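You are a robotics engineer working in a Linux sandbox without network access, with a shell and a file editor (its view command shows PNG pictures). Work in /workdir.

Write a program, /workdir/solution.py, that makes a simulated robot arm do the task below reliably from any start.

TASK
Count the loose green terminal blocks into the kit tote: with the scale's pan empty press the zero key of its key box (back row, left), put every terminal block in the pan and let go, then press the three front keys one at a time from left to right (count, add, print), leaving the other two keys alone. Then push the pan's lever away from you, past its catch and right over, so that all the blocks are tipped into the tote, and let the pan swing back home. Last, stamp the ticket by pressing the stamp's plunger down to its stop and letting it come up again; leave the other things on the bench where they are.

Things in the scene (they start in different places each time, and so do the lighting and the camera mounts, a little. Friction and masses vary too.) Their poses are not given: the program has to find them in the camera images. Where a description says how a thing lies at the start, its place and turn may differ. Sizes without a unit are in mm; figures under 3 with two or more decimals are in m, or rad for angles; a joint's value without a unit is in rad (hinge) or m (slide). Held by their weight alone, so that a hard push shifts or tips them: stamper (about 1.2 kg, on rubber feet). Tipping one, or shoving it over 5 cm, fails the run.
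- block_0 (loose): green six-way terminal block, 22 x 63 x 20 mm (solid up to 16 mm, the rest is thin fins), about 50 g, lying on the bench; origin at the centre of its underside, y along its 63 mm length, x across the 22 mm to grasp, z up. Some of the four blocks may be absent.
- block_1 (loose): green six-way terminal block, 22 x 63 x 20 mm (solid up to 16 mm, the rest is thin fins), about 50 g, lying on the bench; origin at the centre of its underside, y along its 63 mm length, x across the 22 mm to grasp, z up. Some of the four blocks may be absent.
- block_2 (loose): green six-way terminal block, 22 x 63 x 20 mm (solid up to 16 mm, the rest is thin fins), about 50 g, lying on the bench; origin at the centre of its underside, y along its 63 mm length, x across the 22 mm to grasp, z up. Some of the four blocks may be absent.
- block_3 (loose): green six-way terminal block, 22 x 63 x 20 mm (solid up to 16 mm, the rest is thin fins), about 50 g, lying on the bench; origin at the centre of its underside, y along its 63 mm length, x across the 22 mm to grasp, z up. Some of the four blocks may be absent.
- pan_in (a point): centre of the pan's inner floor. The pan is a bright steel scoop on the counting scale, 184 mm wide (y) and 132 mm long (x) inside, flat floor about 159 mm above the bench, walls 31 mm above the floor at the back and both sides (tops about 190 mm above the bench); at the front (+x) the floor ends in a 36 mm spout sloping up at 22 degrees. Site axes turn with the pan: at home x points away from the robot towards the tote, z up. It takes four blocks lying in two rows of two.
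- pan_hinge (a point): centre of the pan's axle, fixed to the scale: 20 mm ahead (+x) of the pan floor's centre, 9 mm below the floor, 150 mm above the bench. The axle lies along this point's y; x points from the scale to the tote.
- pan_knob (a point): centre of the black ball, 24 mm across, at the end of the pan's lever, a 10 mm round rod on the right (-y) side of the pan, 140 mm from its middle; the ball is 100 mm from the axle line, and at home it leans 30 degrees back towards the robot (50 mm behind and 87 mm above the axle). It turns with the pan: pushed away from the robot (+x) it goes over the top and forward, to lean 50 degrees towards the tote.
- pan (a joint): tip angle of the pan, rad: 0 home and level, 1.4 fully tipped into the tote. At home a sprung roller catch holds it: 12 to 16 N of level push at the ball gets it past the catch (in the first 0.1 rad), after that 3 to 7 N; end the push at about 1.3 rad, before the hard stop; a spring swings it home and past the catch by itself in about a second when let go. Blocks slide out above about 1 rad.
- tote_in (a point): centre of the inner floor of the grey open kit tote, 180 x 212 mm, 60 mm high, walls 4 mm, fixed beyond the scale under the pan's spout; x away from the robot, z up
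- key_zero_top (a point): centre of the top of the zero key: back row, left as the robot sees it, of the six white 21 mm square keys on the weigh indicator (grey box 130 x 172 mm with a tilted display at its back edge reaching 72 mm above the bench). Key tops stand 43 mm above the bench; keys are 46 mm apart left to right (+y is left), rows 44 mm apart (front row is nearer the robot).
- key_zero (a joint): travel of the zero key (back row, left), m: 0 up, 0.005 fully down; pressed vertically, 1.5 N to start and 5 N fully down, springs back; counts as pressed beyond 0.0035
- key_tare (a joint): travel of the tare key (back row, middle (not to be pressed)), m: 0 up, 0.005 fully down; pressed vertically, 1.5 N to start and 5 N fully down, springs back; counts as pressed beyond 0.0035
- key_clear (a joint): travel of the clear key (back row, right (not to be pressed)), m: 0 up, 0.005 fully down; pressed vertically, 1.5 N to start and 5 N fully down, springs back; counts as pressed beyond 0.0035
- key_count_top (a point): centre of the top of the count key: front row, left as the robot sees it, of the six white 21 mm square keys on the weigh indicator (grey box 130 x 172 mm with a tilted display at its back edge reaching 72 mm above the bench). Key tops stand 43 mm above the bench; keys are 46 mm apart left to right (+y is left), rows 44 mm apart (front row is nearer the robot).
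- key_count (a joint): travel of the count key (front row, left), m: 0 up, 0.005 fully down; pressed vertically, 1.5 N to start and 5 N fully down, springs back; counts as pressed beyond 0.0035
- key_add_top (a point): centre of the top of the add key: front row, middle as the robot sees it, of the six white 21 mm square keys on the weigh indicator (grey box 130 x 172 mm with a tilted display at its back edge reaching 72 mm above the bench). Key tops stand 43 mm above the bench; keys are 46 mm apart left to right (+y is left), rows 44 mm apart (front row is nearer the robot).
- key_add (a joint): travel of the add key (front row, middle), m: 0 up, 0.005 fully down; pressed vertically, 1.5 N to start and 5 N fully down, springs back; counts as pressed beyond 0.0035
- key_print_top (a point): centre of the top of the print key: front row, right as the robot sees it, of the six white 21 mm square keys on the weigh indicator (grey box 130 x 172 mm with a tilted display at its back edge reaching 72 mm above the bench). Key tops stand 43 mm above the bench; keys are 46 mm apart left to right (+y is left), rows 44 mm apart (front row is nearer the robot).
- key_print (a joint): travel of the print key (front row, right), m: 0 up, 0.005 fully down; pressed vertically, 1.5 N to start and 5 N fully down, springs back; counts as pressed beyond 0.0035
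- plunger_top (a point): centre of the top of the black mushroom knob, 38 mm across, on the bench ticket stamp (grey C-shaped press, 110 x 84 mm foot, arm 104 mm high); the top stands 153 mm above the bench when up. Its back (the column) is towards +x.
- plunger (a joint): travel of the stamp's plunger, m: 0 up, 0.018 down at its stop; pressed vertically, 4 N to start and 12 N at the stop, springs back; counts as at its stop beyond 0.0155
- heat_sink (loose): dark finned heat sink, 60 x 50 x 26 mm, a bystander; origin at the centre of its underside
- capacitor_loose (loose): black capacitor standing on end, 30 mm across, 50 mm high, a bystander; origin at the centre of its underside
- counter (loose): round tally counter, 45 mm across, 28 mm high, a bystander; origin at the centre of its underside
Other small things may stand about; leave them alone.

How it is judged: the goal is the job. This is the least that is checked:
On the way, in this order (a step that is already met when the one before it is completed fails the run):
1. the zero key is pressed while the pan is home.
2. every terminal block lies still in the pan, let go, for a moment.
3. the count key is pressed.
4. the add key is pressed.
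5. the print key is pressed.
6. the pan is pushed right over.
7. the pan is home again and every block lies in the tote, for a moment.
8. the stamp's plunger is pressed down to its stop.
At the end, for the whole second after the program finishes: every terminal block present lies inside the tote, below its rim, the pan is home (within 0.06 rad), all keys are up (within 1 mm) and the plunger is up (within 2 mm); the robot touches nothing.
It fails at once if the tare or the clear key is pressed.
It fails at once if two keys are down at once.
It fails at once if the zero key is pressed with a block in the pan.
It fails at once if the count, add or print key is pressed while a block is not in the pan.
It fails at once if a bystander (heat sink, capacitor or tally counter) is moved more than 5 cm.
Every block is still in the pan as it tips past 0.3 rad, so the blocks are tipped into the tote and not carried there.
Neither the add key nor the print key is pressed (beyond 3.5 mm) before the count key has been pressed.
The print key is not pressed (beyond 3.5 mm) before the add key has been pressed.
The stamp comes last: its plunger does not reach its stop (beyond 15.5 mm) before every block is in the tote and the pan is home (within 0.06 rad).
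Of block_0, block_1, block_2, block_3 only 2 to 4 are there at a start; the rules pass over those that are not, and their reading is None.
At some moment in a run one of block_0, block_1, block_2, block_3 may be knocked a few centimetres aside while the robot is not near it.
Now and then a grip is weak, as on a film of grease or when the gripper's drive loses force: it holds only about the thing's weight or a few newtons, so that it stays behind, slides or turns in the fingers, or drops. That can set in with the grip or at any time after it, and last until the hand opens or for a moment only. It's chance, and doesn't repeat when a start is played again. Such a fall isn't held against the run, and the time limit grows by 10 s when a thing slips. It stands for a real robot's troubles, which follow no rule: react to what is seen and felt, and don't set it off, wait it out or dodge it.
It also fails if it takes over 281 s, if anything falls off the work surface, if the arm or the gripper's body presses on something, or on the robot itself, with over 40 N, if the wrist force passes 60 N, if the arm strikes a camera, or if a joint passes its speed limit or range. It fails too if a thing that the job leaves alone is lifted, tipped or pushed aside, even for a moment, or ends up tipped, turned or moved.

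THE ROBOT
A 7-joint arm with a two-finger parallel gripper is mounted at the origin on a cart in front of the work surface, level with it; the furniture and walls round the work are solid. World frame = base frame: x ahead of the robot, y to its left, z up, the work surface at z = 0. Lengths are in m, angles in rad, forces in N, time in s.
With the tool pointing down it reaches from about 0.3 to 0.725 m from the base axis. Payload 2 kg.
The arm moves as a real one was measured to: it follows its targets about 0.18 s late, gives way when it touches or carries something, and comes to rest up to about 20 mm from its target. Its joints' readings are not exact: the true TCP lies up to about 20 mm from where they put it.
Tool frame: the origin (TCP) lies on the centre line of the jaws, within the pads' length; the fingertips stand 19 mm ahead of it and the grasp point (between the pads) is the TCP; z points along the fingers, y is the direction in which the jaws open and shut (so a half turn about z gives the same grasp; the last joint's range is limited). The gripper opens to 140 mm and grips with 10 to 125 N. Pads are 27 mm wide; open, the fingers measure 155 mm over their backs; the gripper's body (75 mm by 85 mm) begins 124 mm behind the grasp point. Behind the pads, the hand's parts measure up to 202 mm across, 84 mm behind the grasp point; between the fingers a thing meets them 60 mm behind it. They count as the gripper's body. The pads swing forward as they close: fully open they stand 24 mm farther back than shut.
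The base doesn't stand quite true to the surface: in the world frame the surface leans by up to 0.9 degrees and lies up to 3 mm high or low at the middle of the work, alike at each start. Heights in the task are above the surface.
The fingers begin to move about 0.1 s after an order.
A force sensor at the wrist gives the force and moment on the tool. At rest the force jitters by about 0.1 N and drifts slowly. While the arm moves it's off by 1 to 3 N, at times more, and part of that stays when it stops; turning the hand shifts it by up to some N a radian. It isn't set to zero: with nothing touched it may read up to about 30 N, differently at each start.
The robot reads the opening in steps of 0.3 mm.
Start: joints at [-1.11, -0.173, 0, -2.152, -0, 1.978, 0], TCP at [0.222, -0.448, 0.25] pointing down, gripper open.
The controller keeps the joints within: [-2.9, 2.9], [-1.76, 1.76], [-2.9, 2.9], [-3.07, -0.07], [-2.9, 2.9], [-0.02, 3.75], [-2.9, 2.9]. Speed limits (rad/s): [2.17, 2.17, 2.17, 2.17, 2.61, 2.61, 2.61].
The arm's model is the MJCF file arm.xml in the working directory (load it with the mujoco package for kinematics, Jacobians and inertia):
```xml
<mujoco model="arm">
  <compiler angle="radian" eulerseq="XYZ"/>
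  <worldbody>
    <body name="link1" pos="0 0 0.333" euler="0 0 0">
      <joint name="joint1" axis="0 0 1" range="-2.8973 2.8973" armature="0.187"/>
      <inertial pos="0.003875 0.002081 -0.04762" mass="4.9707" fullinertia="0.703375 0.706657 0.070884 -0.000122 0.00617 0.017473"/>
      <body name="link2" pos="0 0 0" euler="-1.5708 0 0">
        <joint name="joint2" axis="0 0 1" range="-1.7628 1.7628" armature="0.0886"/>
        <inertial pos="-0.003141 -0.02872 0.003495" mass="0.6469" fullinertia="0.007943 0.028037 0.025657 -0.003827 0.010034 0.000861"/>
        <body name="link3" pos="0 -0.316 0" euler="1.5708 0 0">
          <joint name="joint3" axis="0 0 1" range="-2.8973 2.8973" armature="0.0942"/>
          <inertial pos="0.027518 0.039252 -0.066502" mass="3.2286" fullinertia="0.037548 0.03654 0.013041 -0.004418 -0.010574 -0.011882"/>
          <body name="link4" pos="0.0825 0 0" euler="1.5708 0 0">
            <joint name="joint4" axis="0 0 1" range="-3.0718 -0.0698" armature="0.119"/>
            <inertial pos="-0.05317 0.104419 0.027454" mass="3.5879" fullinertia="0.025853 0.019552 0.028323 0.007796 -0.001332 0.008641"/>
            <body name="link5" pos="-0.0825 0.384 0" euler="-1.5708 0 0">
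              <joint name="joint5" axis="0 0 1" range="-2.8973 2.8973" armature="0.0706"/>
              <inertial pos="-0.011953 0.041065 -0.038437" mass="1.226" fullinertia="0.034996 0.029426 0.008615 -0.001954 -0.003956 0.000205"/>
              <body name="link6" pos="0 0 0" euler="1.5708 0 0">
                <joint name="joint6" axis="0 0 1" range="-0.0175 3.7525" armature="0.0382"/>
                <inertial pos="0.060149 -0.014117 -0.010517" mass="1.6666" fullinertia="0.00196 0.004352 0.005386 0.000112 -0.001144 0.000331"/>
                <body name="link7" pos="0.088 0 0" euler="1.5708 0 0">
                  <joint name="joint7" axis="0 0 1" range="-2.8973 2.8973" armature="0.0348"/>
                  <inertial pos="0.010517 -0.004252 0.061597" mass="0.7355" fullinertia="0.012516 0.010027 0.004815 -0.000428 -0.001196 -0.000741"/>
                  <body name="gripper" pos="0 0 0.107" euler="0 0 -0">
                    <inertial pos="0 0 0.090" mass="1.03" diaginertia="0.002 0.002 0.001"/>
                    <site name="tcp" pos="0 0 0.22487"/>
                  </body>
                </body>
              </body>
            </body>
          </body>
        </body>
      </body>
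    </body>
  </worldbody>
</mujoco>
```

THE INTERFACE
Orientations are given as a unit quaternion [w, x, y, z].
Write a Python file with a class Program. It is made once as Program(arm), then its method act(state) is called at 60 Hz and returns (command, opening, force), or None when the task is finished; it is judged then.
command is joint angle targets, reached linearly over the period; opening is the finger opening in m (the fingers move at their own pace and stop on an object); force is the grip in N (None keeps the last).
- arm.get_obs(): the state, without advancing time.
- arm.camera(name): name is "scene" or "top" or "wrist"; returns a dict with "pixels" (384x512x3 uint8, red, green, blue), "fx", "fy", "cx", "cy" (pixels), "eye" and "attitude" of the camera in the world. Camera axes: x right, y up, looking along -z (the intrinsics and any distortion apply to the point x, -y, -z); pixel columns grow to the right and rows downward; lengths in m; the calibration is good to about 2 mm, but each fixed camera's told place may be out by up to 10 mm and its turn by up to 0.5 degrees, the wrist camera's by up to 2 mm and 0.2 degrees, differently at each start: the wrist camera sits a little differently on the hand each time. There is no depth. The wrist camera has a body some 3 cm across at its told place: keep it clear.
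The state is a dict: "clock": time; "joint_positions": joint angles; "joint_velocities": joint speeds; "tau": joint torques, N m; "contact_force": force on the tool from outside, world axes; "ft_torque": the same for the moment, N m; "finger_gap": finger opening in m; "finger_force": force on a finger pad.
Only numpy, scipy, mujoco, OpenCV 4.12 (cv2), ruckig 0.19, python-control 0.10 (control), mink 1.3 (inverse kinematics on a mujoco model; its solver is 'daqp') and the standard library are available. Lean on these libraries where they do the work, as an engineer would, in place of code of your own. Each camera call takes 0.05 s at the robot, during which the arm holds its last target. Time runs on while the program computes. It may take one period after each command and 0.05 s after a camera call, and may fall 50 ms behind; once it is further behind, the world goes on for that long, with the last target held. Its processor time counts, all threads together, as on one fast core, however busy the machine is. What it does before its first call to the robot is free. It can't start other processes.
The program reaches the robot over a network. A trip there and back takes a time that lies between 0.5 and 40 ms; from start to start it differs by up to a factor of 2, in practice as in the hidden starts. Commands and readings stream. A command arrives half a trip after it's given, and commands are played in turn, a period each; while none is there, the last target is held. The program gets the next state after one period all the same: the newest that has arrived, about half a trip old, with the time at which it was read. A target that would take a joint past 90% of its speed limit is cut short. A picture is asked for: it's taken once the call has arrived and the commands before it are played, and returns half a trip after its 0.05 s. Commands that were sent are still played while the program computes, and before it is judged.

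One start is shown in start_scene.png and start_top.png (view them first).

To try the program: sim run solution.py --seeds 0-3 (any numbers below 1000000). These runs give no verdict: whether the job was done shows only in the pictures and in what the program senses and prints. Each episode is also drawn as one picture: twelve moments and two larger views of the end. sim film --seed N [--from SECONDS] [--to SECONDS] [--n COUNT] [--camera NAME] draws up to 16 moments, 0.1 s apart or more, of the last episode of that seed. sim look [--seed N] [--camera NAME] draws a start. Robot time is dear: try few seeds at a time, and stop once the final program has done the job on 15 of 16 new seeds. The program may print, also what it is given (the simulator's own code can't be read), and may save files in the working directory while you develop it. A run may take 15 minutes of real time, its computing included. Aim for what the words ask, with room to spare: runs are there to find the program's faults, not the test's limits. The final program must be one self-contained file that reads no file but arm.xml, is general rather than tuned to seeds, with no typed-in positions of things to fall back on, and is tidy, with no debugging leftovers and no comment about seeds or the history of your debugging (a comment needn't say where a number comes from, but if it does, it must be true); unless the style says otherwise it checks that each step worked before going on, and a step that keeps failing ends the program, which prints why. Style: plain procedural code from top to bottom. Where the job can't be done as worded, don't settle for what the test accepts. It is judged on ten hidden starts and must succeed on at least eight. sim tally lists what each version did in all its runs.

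```bash
cd /workdir && ls -la && cat arm.xml | head -5 && sim --help; which sim; nproc; python -V
```

View /workdir/start_scene.png

View /workdir/start_top.png

```text
total 648
drwxr-xr-x  3 agent agent   4096 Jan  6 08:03 .
drwxr-xr-x 23 root  root    4096 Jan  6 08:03 ..
-rw-r--r--  1 agent agent   2537 Jan  1  1970 arm.xml
drwxr-xr-x  2 agent agent   4096 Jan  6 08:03 pics
-rw-r--r--  1 agent agent 374620 Jan  1  1970 start_scene.png
-rw-r--r--  1 agent agent 267507 Jan  1  1970 start_top.png
<mujoco model="arm">
  <compiler angle="radian" eulerseq="XYZ"/>
  <worldbody>
    <body name="link1" pos="0 0 0.333" euler="0 0 0">
      <joint name="joint1" axis="0 0 1" range="-2.8973 2.8973" armature="0.187"/>
usage: sim [-h] {run,look,film,tally} ...

positional arguments:
  {run,look,film,tally}

options:
  -h, --help            show this help message and exit
/bin/sim
4
Python 3.13.15
```

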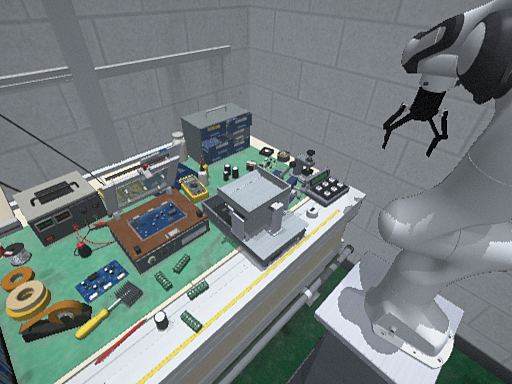

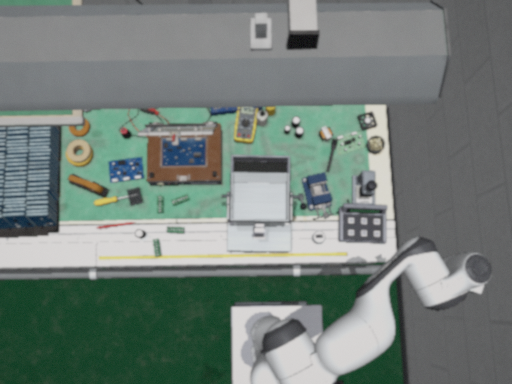

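```bash
cd /workdir && for c in run look film tally; do sim $c --help; done; ls pics; file /bin/sim; python -c "import cv2, mujoco, scipy, mink, ruckig; print(cv2.__version__, mujoco.__version__, scipy.__version__)"; pip list 2>/dev/null
```

```bash
cd /workdir && python -c "
import cv2
a=cv2.imread('start_top.png'); print(a.shape)
cv2.imwrite('/tmp/a.png',cv2.resize(a[100:280,110:410],None,fx=5,fy=5,interpolation=cv2.INTER_CUBIC))
a=cv2.imread('start_scene.png'); print(a.shape)
cv2.imwrite('/tmp/b.png',cv2.resize(a[130:350,120:370],None,fx=5,fy=5,interpolation=cv2.INTER_CUBIC))
"
```

View /tmp/a.png

View /tmp/b.png

```text
usage: sim run [-h] [--seeds SEEDS] [--film] program

positional arguments:
  program

options:
  -h, --help     show this help message and exit
  --seeds SEEDS
  --film
usage: sim look [-h] [--seed SEED] [--camera CAMERA]

options:
  -h, --help       show this help message and exit
  --seed SEED
  --camera CAMERA
usage: sim film [-h] [--seed SEED] [--from START] [--to STOP] [--n N]
                [--camera CAMERA]

options:
  -h, --help       show this help message and exit
  --seed SEED
  --from START
  --to STOP
  --n N
  --camera CAMERA
usage: sim tally [-h] [program]

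positional arguments:
  program

options:
  -h, --help  show this help message and exit
4.12.0 3.10.0 1.16.1
bash: file: command not found
```

```text
(384, 512, 3)
(384, 512, 3)
```

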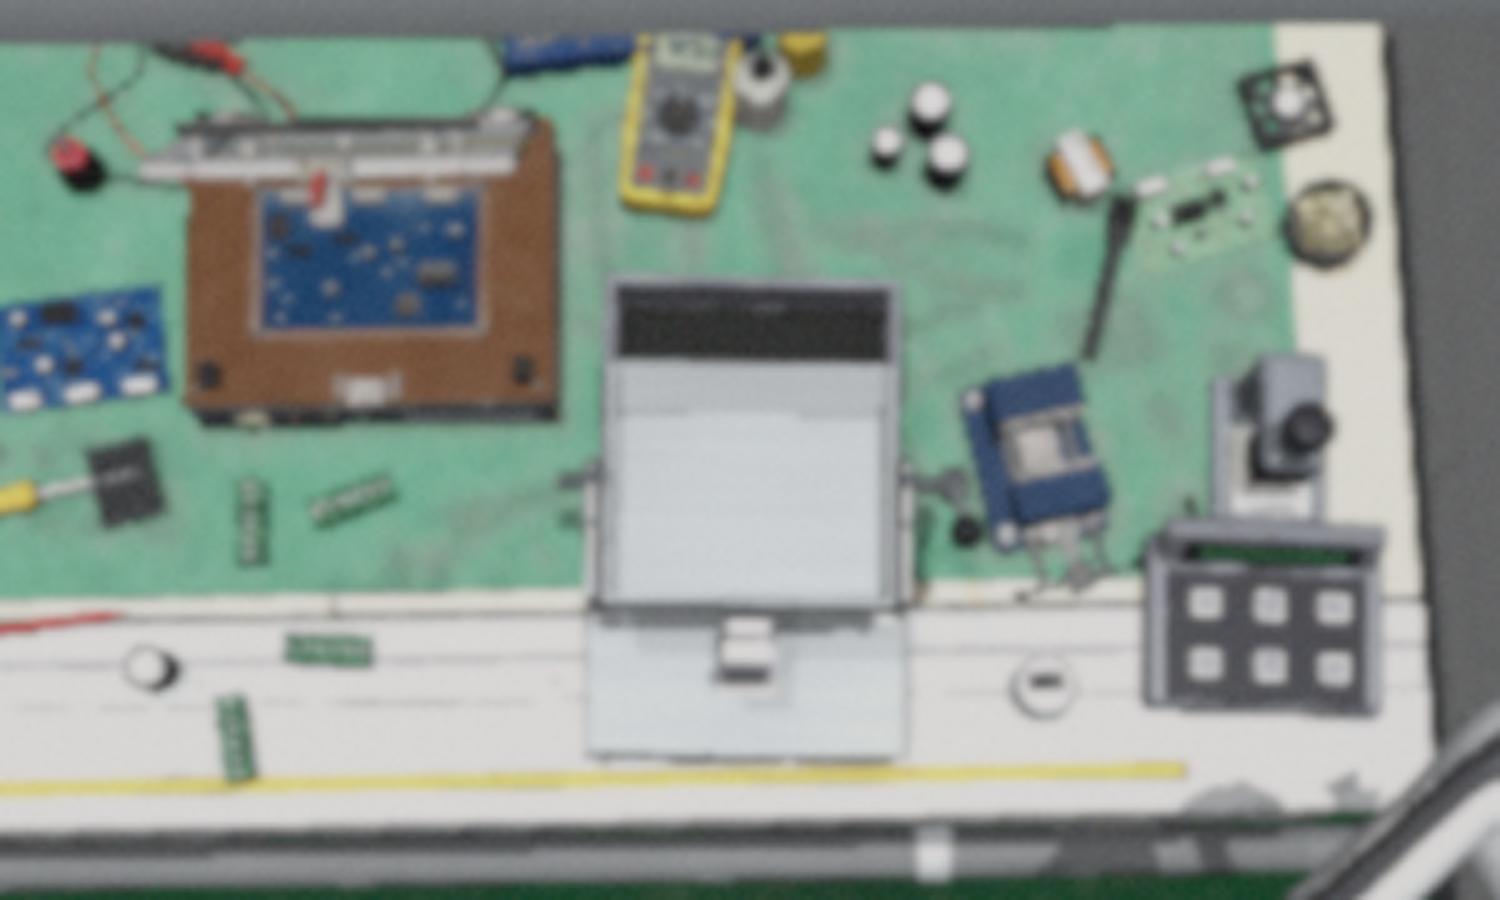

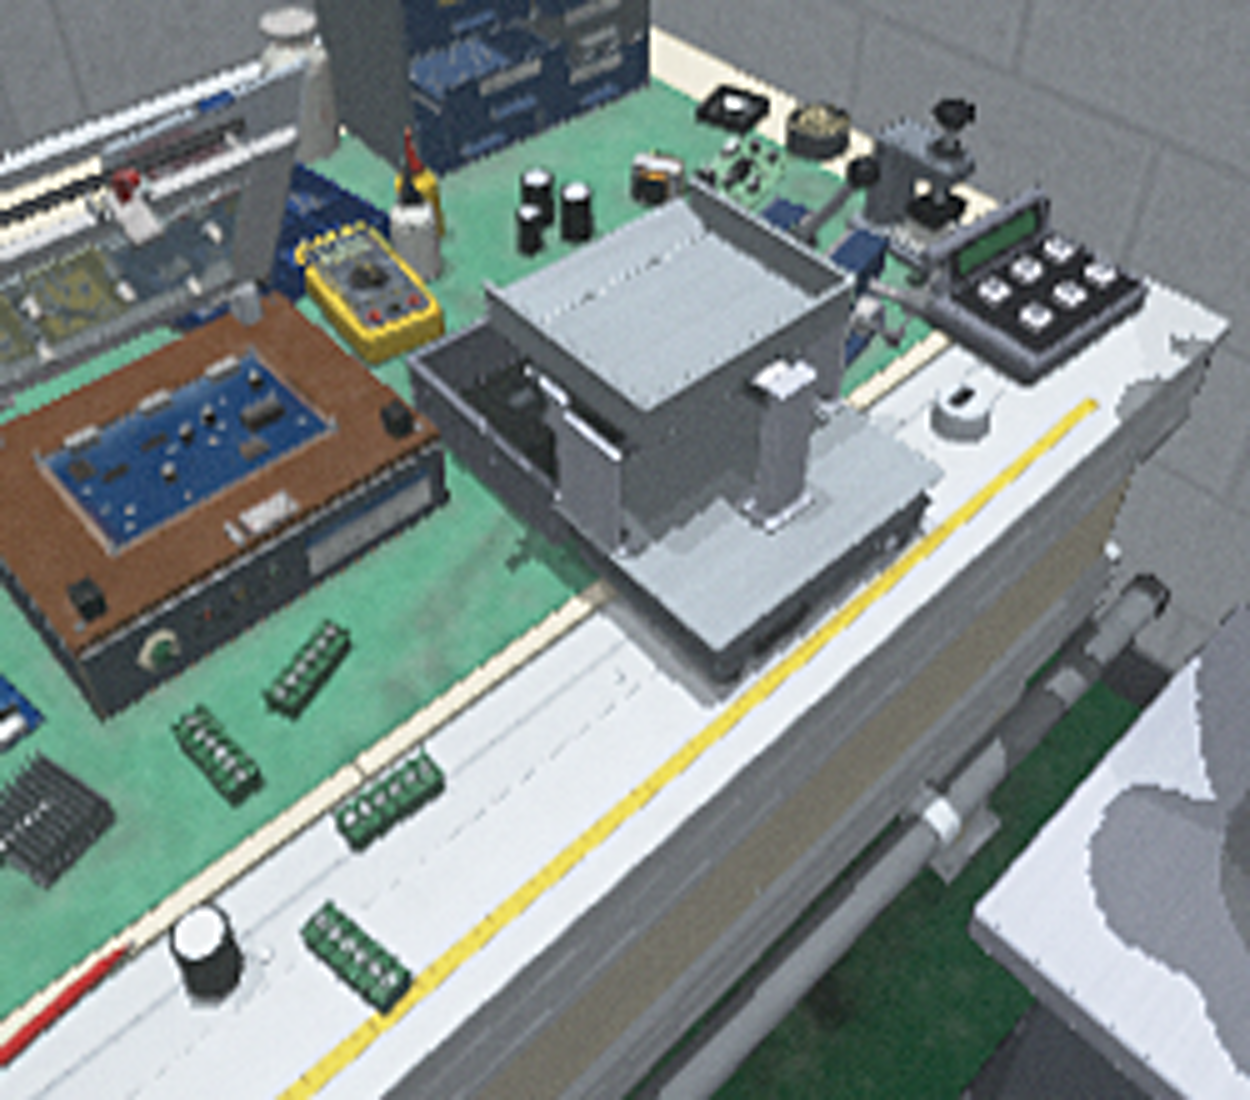

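```bash
cd /workdir && time sim look --seed 1 --camera top; sim look --seed 1 --camera wrist; sim look --seed 1; ls -la pics
```

```text
picture: /workdir/pics/look_1.png
picture: /workdir/pics/look_2.png
picture: /workdir/pics/look_3.png
total 916
drwxr-xr-x 2 agent agent   4096 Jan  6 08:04 .
drwxr-xr-x 3 agent agent   4096 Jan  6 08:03 ..
-rw-r--r-- 1 agent agent 267139 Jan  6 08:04 look_1.png
-rw-r--r-- 1 agent agent 281881 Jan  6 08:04 look_2.png
-rw-r--r-- 1 agent agent 373240 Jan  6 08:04 look_3.png

real	0m8.642s
user	0m0.055s
sys	0m0.004s
```

```bash
cd /workdir && for s in 2 3 4 5 6 7 8 9; do sim look --seed $s --camera top; done; python -c "
import cv2,numpy as np
ims=[cv2.imread(f'pics/look_{i}.png') for i in [1,4,5,6,7,8,9,10,11]]
print(ims[0].shape)
ims=[cv2.resize(a[90:290,100:420],None,fx=2,fy=2,interpolation=cv2.INTER_CUBIC) for a in ims]
cv2.imwrite('/tmp/a.png',np.vstack([np.hstack(ims[i:i+3]) for i in (0,3,6)]))
"
```

View /tmp/a.png

View /workdir/pics/look_2.png

```text
picture: /workdir/pics/look_4.png
picture: /workdir/pics/look_5.png
picture: /workdir/pics/look_6.png
picture: /workdir/pics/look_7.png
picture: /workdir/pics/look_8.png
picture: /workdir/pics/look_9.png
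picture: /workdir/pics/look_10.png
picture: /workdir/pics/look_11.png
(384, 512, 3)
```

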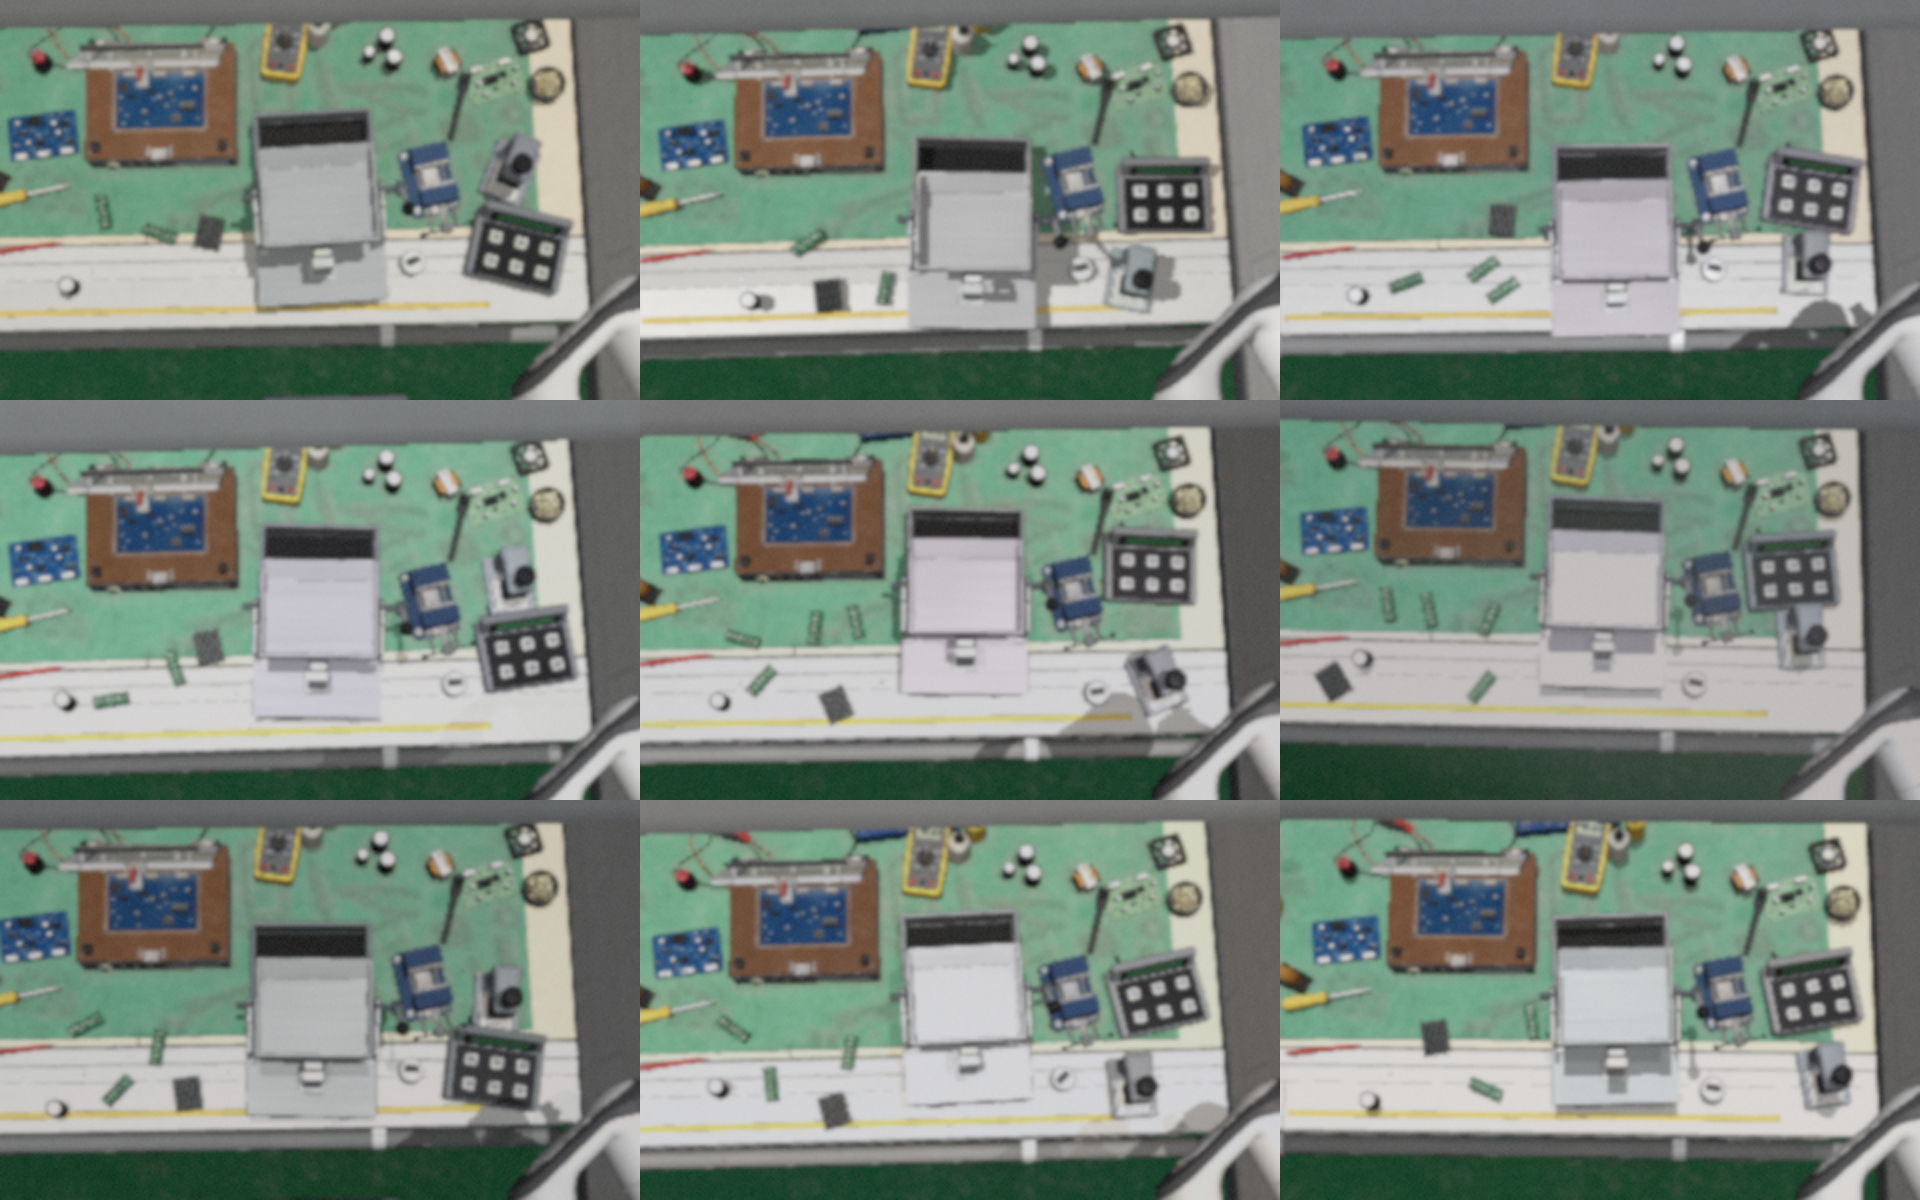

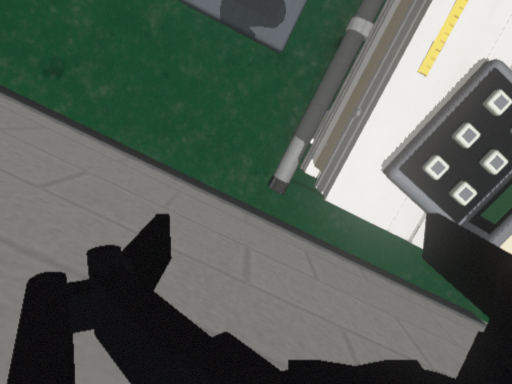

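```bash
mkdir -p /workdir/dev /workdir/data && cd /workdir && cat > dev/probe0.py <<'E'
import numpy as np, pickle, mujoco
from scipy.spatial.transform import Rotation as R
class Program:
    def __init__(s, arm):
        s.arm=arm; s.g=s.run()
        s.m=mujoco.MjModel.from_xml_path('arm.xml'); s.d=mujoco.MjData(s.m)
    def act(s,st):
        s.st=st
        return next(s.g,None)
    def run(s):
        np.set_printoptions(precision=4,suppress=True)
        print(s.st)
        q=np.array(s.st['joint_positions'])
        s.d.qpos[:]=q; mujoco.mj_forward(s.m,s.d)
        p=s.d.site_xpos[0]; Rm=s.d.site_xmat[0].reshape(3,3)
        print(p,Rm)
        for n in ['scene','top','wrist']:
            c=s.arm.camera(n)
            print(n,{k:v for k,v in c.items() if k!='pixels'})
        Rc=R.from_quat(c['attitude'],scalar_first=True).as_matrix()
        print(Rm.T@(np.array(c['eye'])-p), Rm.T@Rc)
        yield q,0.14,None
E
sim run dev/probe0.py --seeds 0-1
```

```text
seed 0: ran (1.49 s)
  peaks (forces smoothed over 0.04 s; joint_speed as a share of its limit): {'wrist_N': 0.11, 'joint_speed': 0.0}
  printed:
    {'clock': 0.0, 'joint_positions': array([-1.11  , -0.1708,  0.    , -2.152 , -0.    ,  1.9781,  0.    ]), 'joint_velocities': array([-0.0009, -0.0008, -0.0005, -0.0001,  0.0003,  0.0005,  0.0001]), 'tau': array([ -0.3125, -26.2439,  -0.4548,  24.084 ,   0.6317,   2.5892,
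             0.0893]), 'contact_force': array([  3.235 ,   6.1795, -10.3482]), 'ft_torque': array([ 0.1809, -0.0121,  0.0479]), 'finger_force': 0.0, 'finger_gap': 0.13999999999999999}
    [ 0.2222 -0.4475  0.2487] [[ 0.4447 -0.8957 -0.0014]
     [-0.8957 -0.4447  0.0028]
     [-0.0031 -0.     -1.    ]]
    scene {'fx': 264.5354245097486, 'fy': 264.5354245097486, 'cx': 252.65008575982608, 'cy': 191.1443394413018, 'eye': array([0.0185, 0.5406, 0.7106]), 'attitude': array([-0.3116, -0.1587,  0.3877,  0.8529])}
    top {'fx': 506.4553126077475, 'fy': 506.4553126077475, 'cx': 253.20929176635494, 'cy': 199.60075559816943, 'eye': array([0.165 , 0.0917, 1.8326]), 'attitude': array([-0.7037, -0.068 ,  0.0687,  0.7039])}
    wrist {'fx': 378.6803668609141, 'fy': 378.6803668609141, 'cx': 254.58065495143168, 'cy': 188.13583174018282, 'eye': array([ 0.1697, -0.3975,  0.4535]), 'attitude': array([ 0.9685, -0.0991, -0.0231,  0.2273])}
    [-0.0687  0.0248 -0.2045] [[-0.0002 -0.9787 -0.2055]
     [-1.      0.0003 -0.0003]
     [ 0.0004  0.2055 -0.9787]]
seed 1: ran (1.49 s)
  peaks (forces smoothed over 0.04 s; joint_speed as a share of its limit): {'wrist_N': 0.12, 'joint_speed': 0.0}
  printed:
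    {'clock': 0.0, 'joint_positions': array([-1.11  , -0.1708,  0.    , -2.152 ,  0.    ,  1.9781, -0.    ]), 'joint_velocities': array([-0.0008, -0.0006,  0.0008,  0.0005,  0.0004, -0.    ,  0.0003]), 'tau': array([ -0.3025, -26.1693,  -0.4189,  24.1728,   0.6982,   2.6178,
             0.0881]), 'contact_force': array([ 0.9097, -5.9183, -2.6692]), 'ft_torque': array([ 0.0133, -0.0037, -0.0001]), 'finger_force': 0.0, 'finger_gap': 0.13999999999999999}
    [ 0.2222 -0.4475  0.2487] [[ 0.4447 -0.8957 -0.0014]
     [-0.8957 -0.4447  0.0028]
     [-0.0031 -0.     -1.    ]]
    scene {'fx': 264.5354245097486, 'fy': 264.5354245097486, 'cx': 252.65008575982608, 'cy': 191.1443394413018, 'eye': array([0.0364, 0.5601, 0.7096]), 'attitude': array([-0.3392, -0.1642,  0.3866,  0.8417])}
    top {'fx': 506.4553126077475, 'fy': 506.4553126077475, 'cx': 253.20929176635494, 'cy': 199.60075559816943, 'eye': array([0.1599, 0.0825, 1.8249]), 'attitude': array([-0.6976, -0.0621,  0.0616,  0.7111])}
    wrist {'fx': 378.6803668609141, 'fy': 378.6803668609141, 'cx': 254.58065495143168, 'cy': 188.13583174018282, 'eye': array([ 0.1697, -0.3975,  0.4535]), 'attitude': array([ 0.9685, -0.0991, -0.0231,  0.2273])}
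    [-0.0687  0.0248 -0.2045] [[-0.0002 -0.9787 -0.2055]
     [-1.      0.0002 -0.0004]
     [ 0.0004  0.2055 -0.9787]]
seed 0 drawn, picture: /workdir/pics/film_2_0.png
seed 1 drawn, picture: /workdir/pics/film_2_1.png
2 run
```

View /workdir/pics/film_2_0.png

```bash
cd /workdir && sim look --seed 0 --camera foo; mkdir -p data/top; for s in $(seq 10 33); do f=$(sim look --seed $s --camera top | awk '{print $2}'); mv $f data/top/$s.png; done; python -c "
import cv2,numpy as np
ims=[cv2.imread(f'data/top/{i}.png') for i in range(10,34)]
ims=[cv2.resize(a[140:280,100:410],None,fx=1.6,fy=1.6,interpolation=cv2.INTER_CUBIC) for a in ims]
for i,a in enumerate(ims): cv2.putText(a,str(i+10),(5,20),0,0.7,(0,0,255),2)
cv2.imwrite('/tmp/a.png',np.vstack([np.hstack(ims[i:i+4]) for i in range(0,24,4)]))
"
```

View /tmp/a.png

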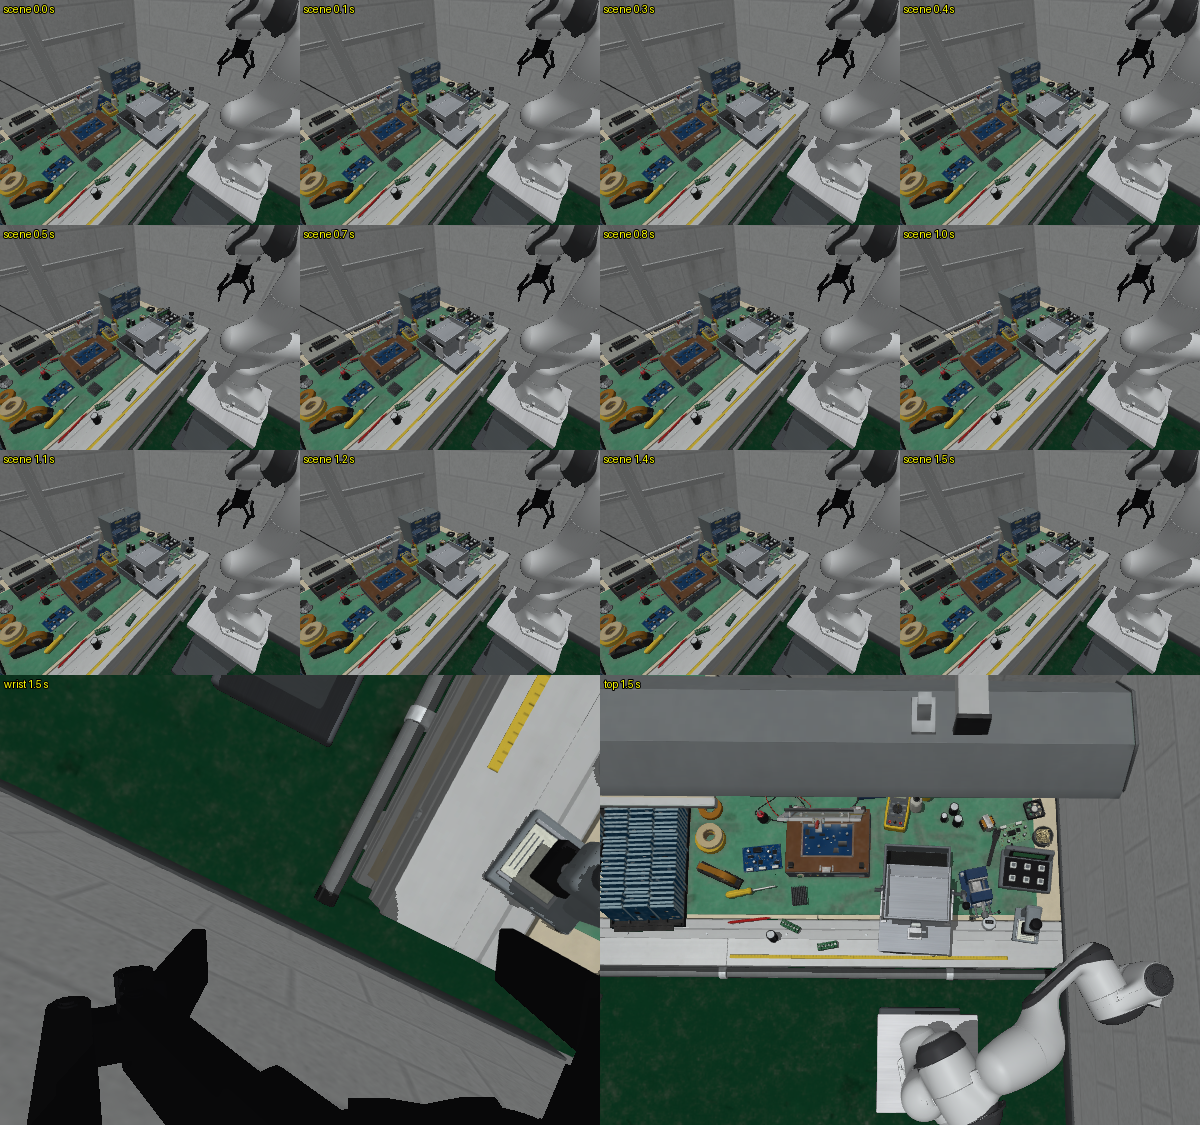

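```text
refused: cameras: scene, top, wrist
```

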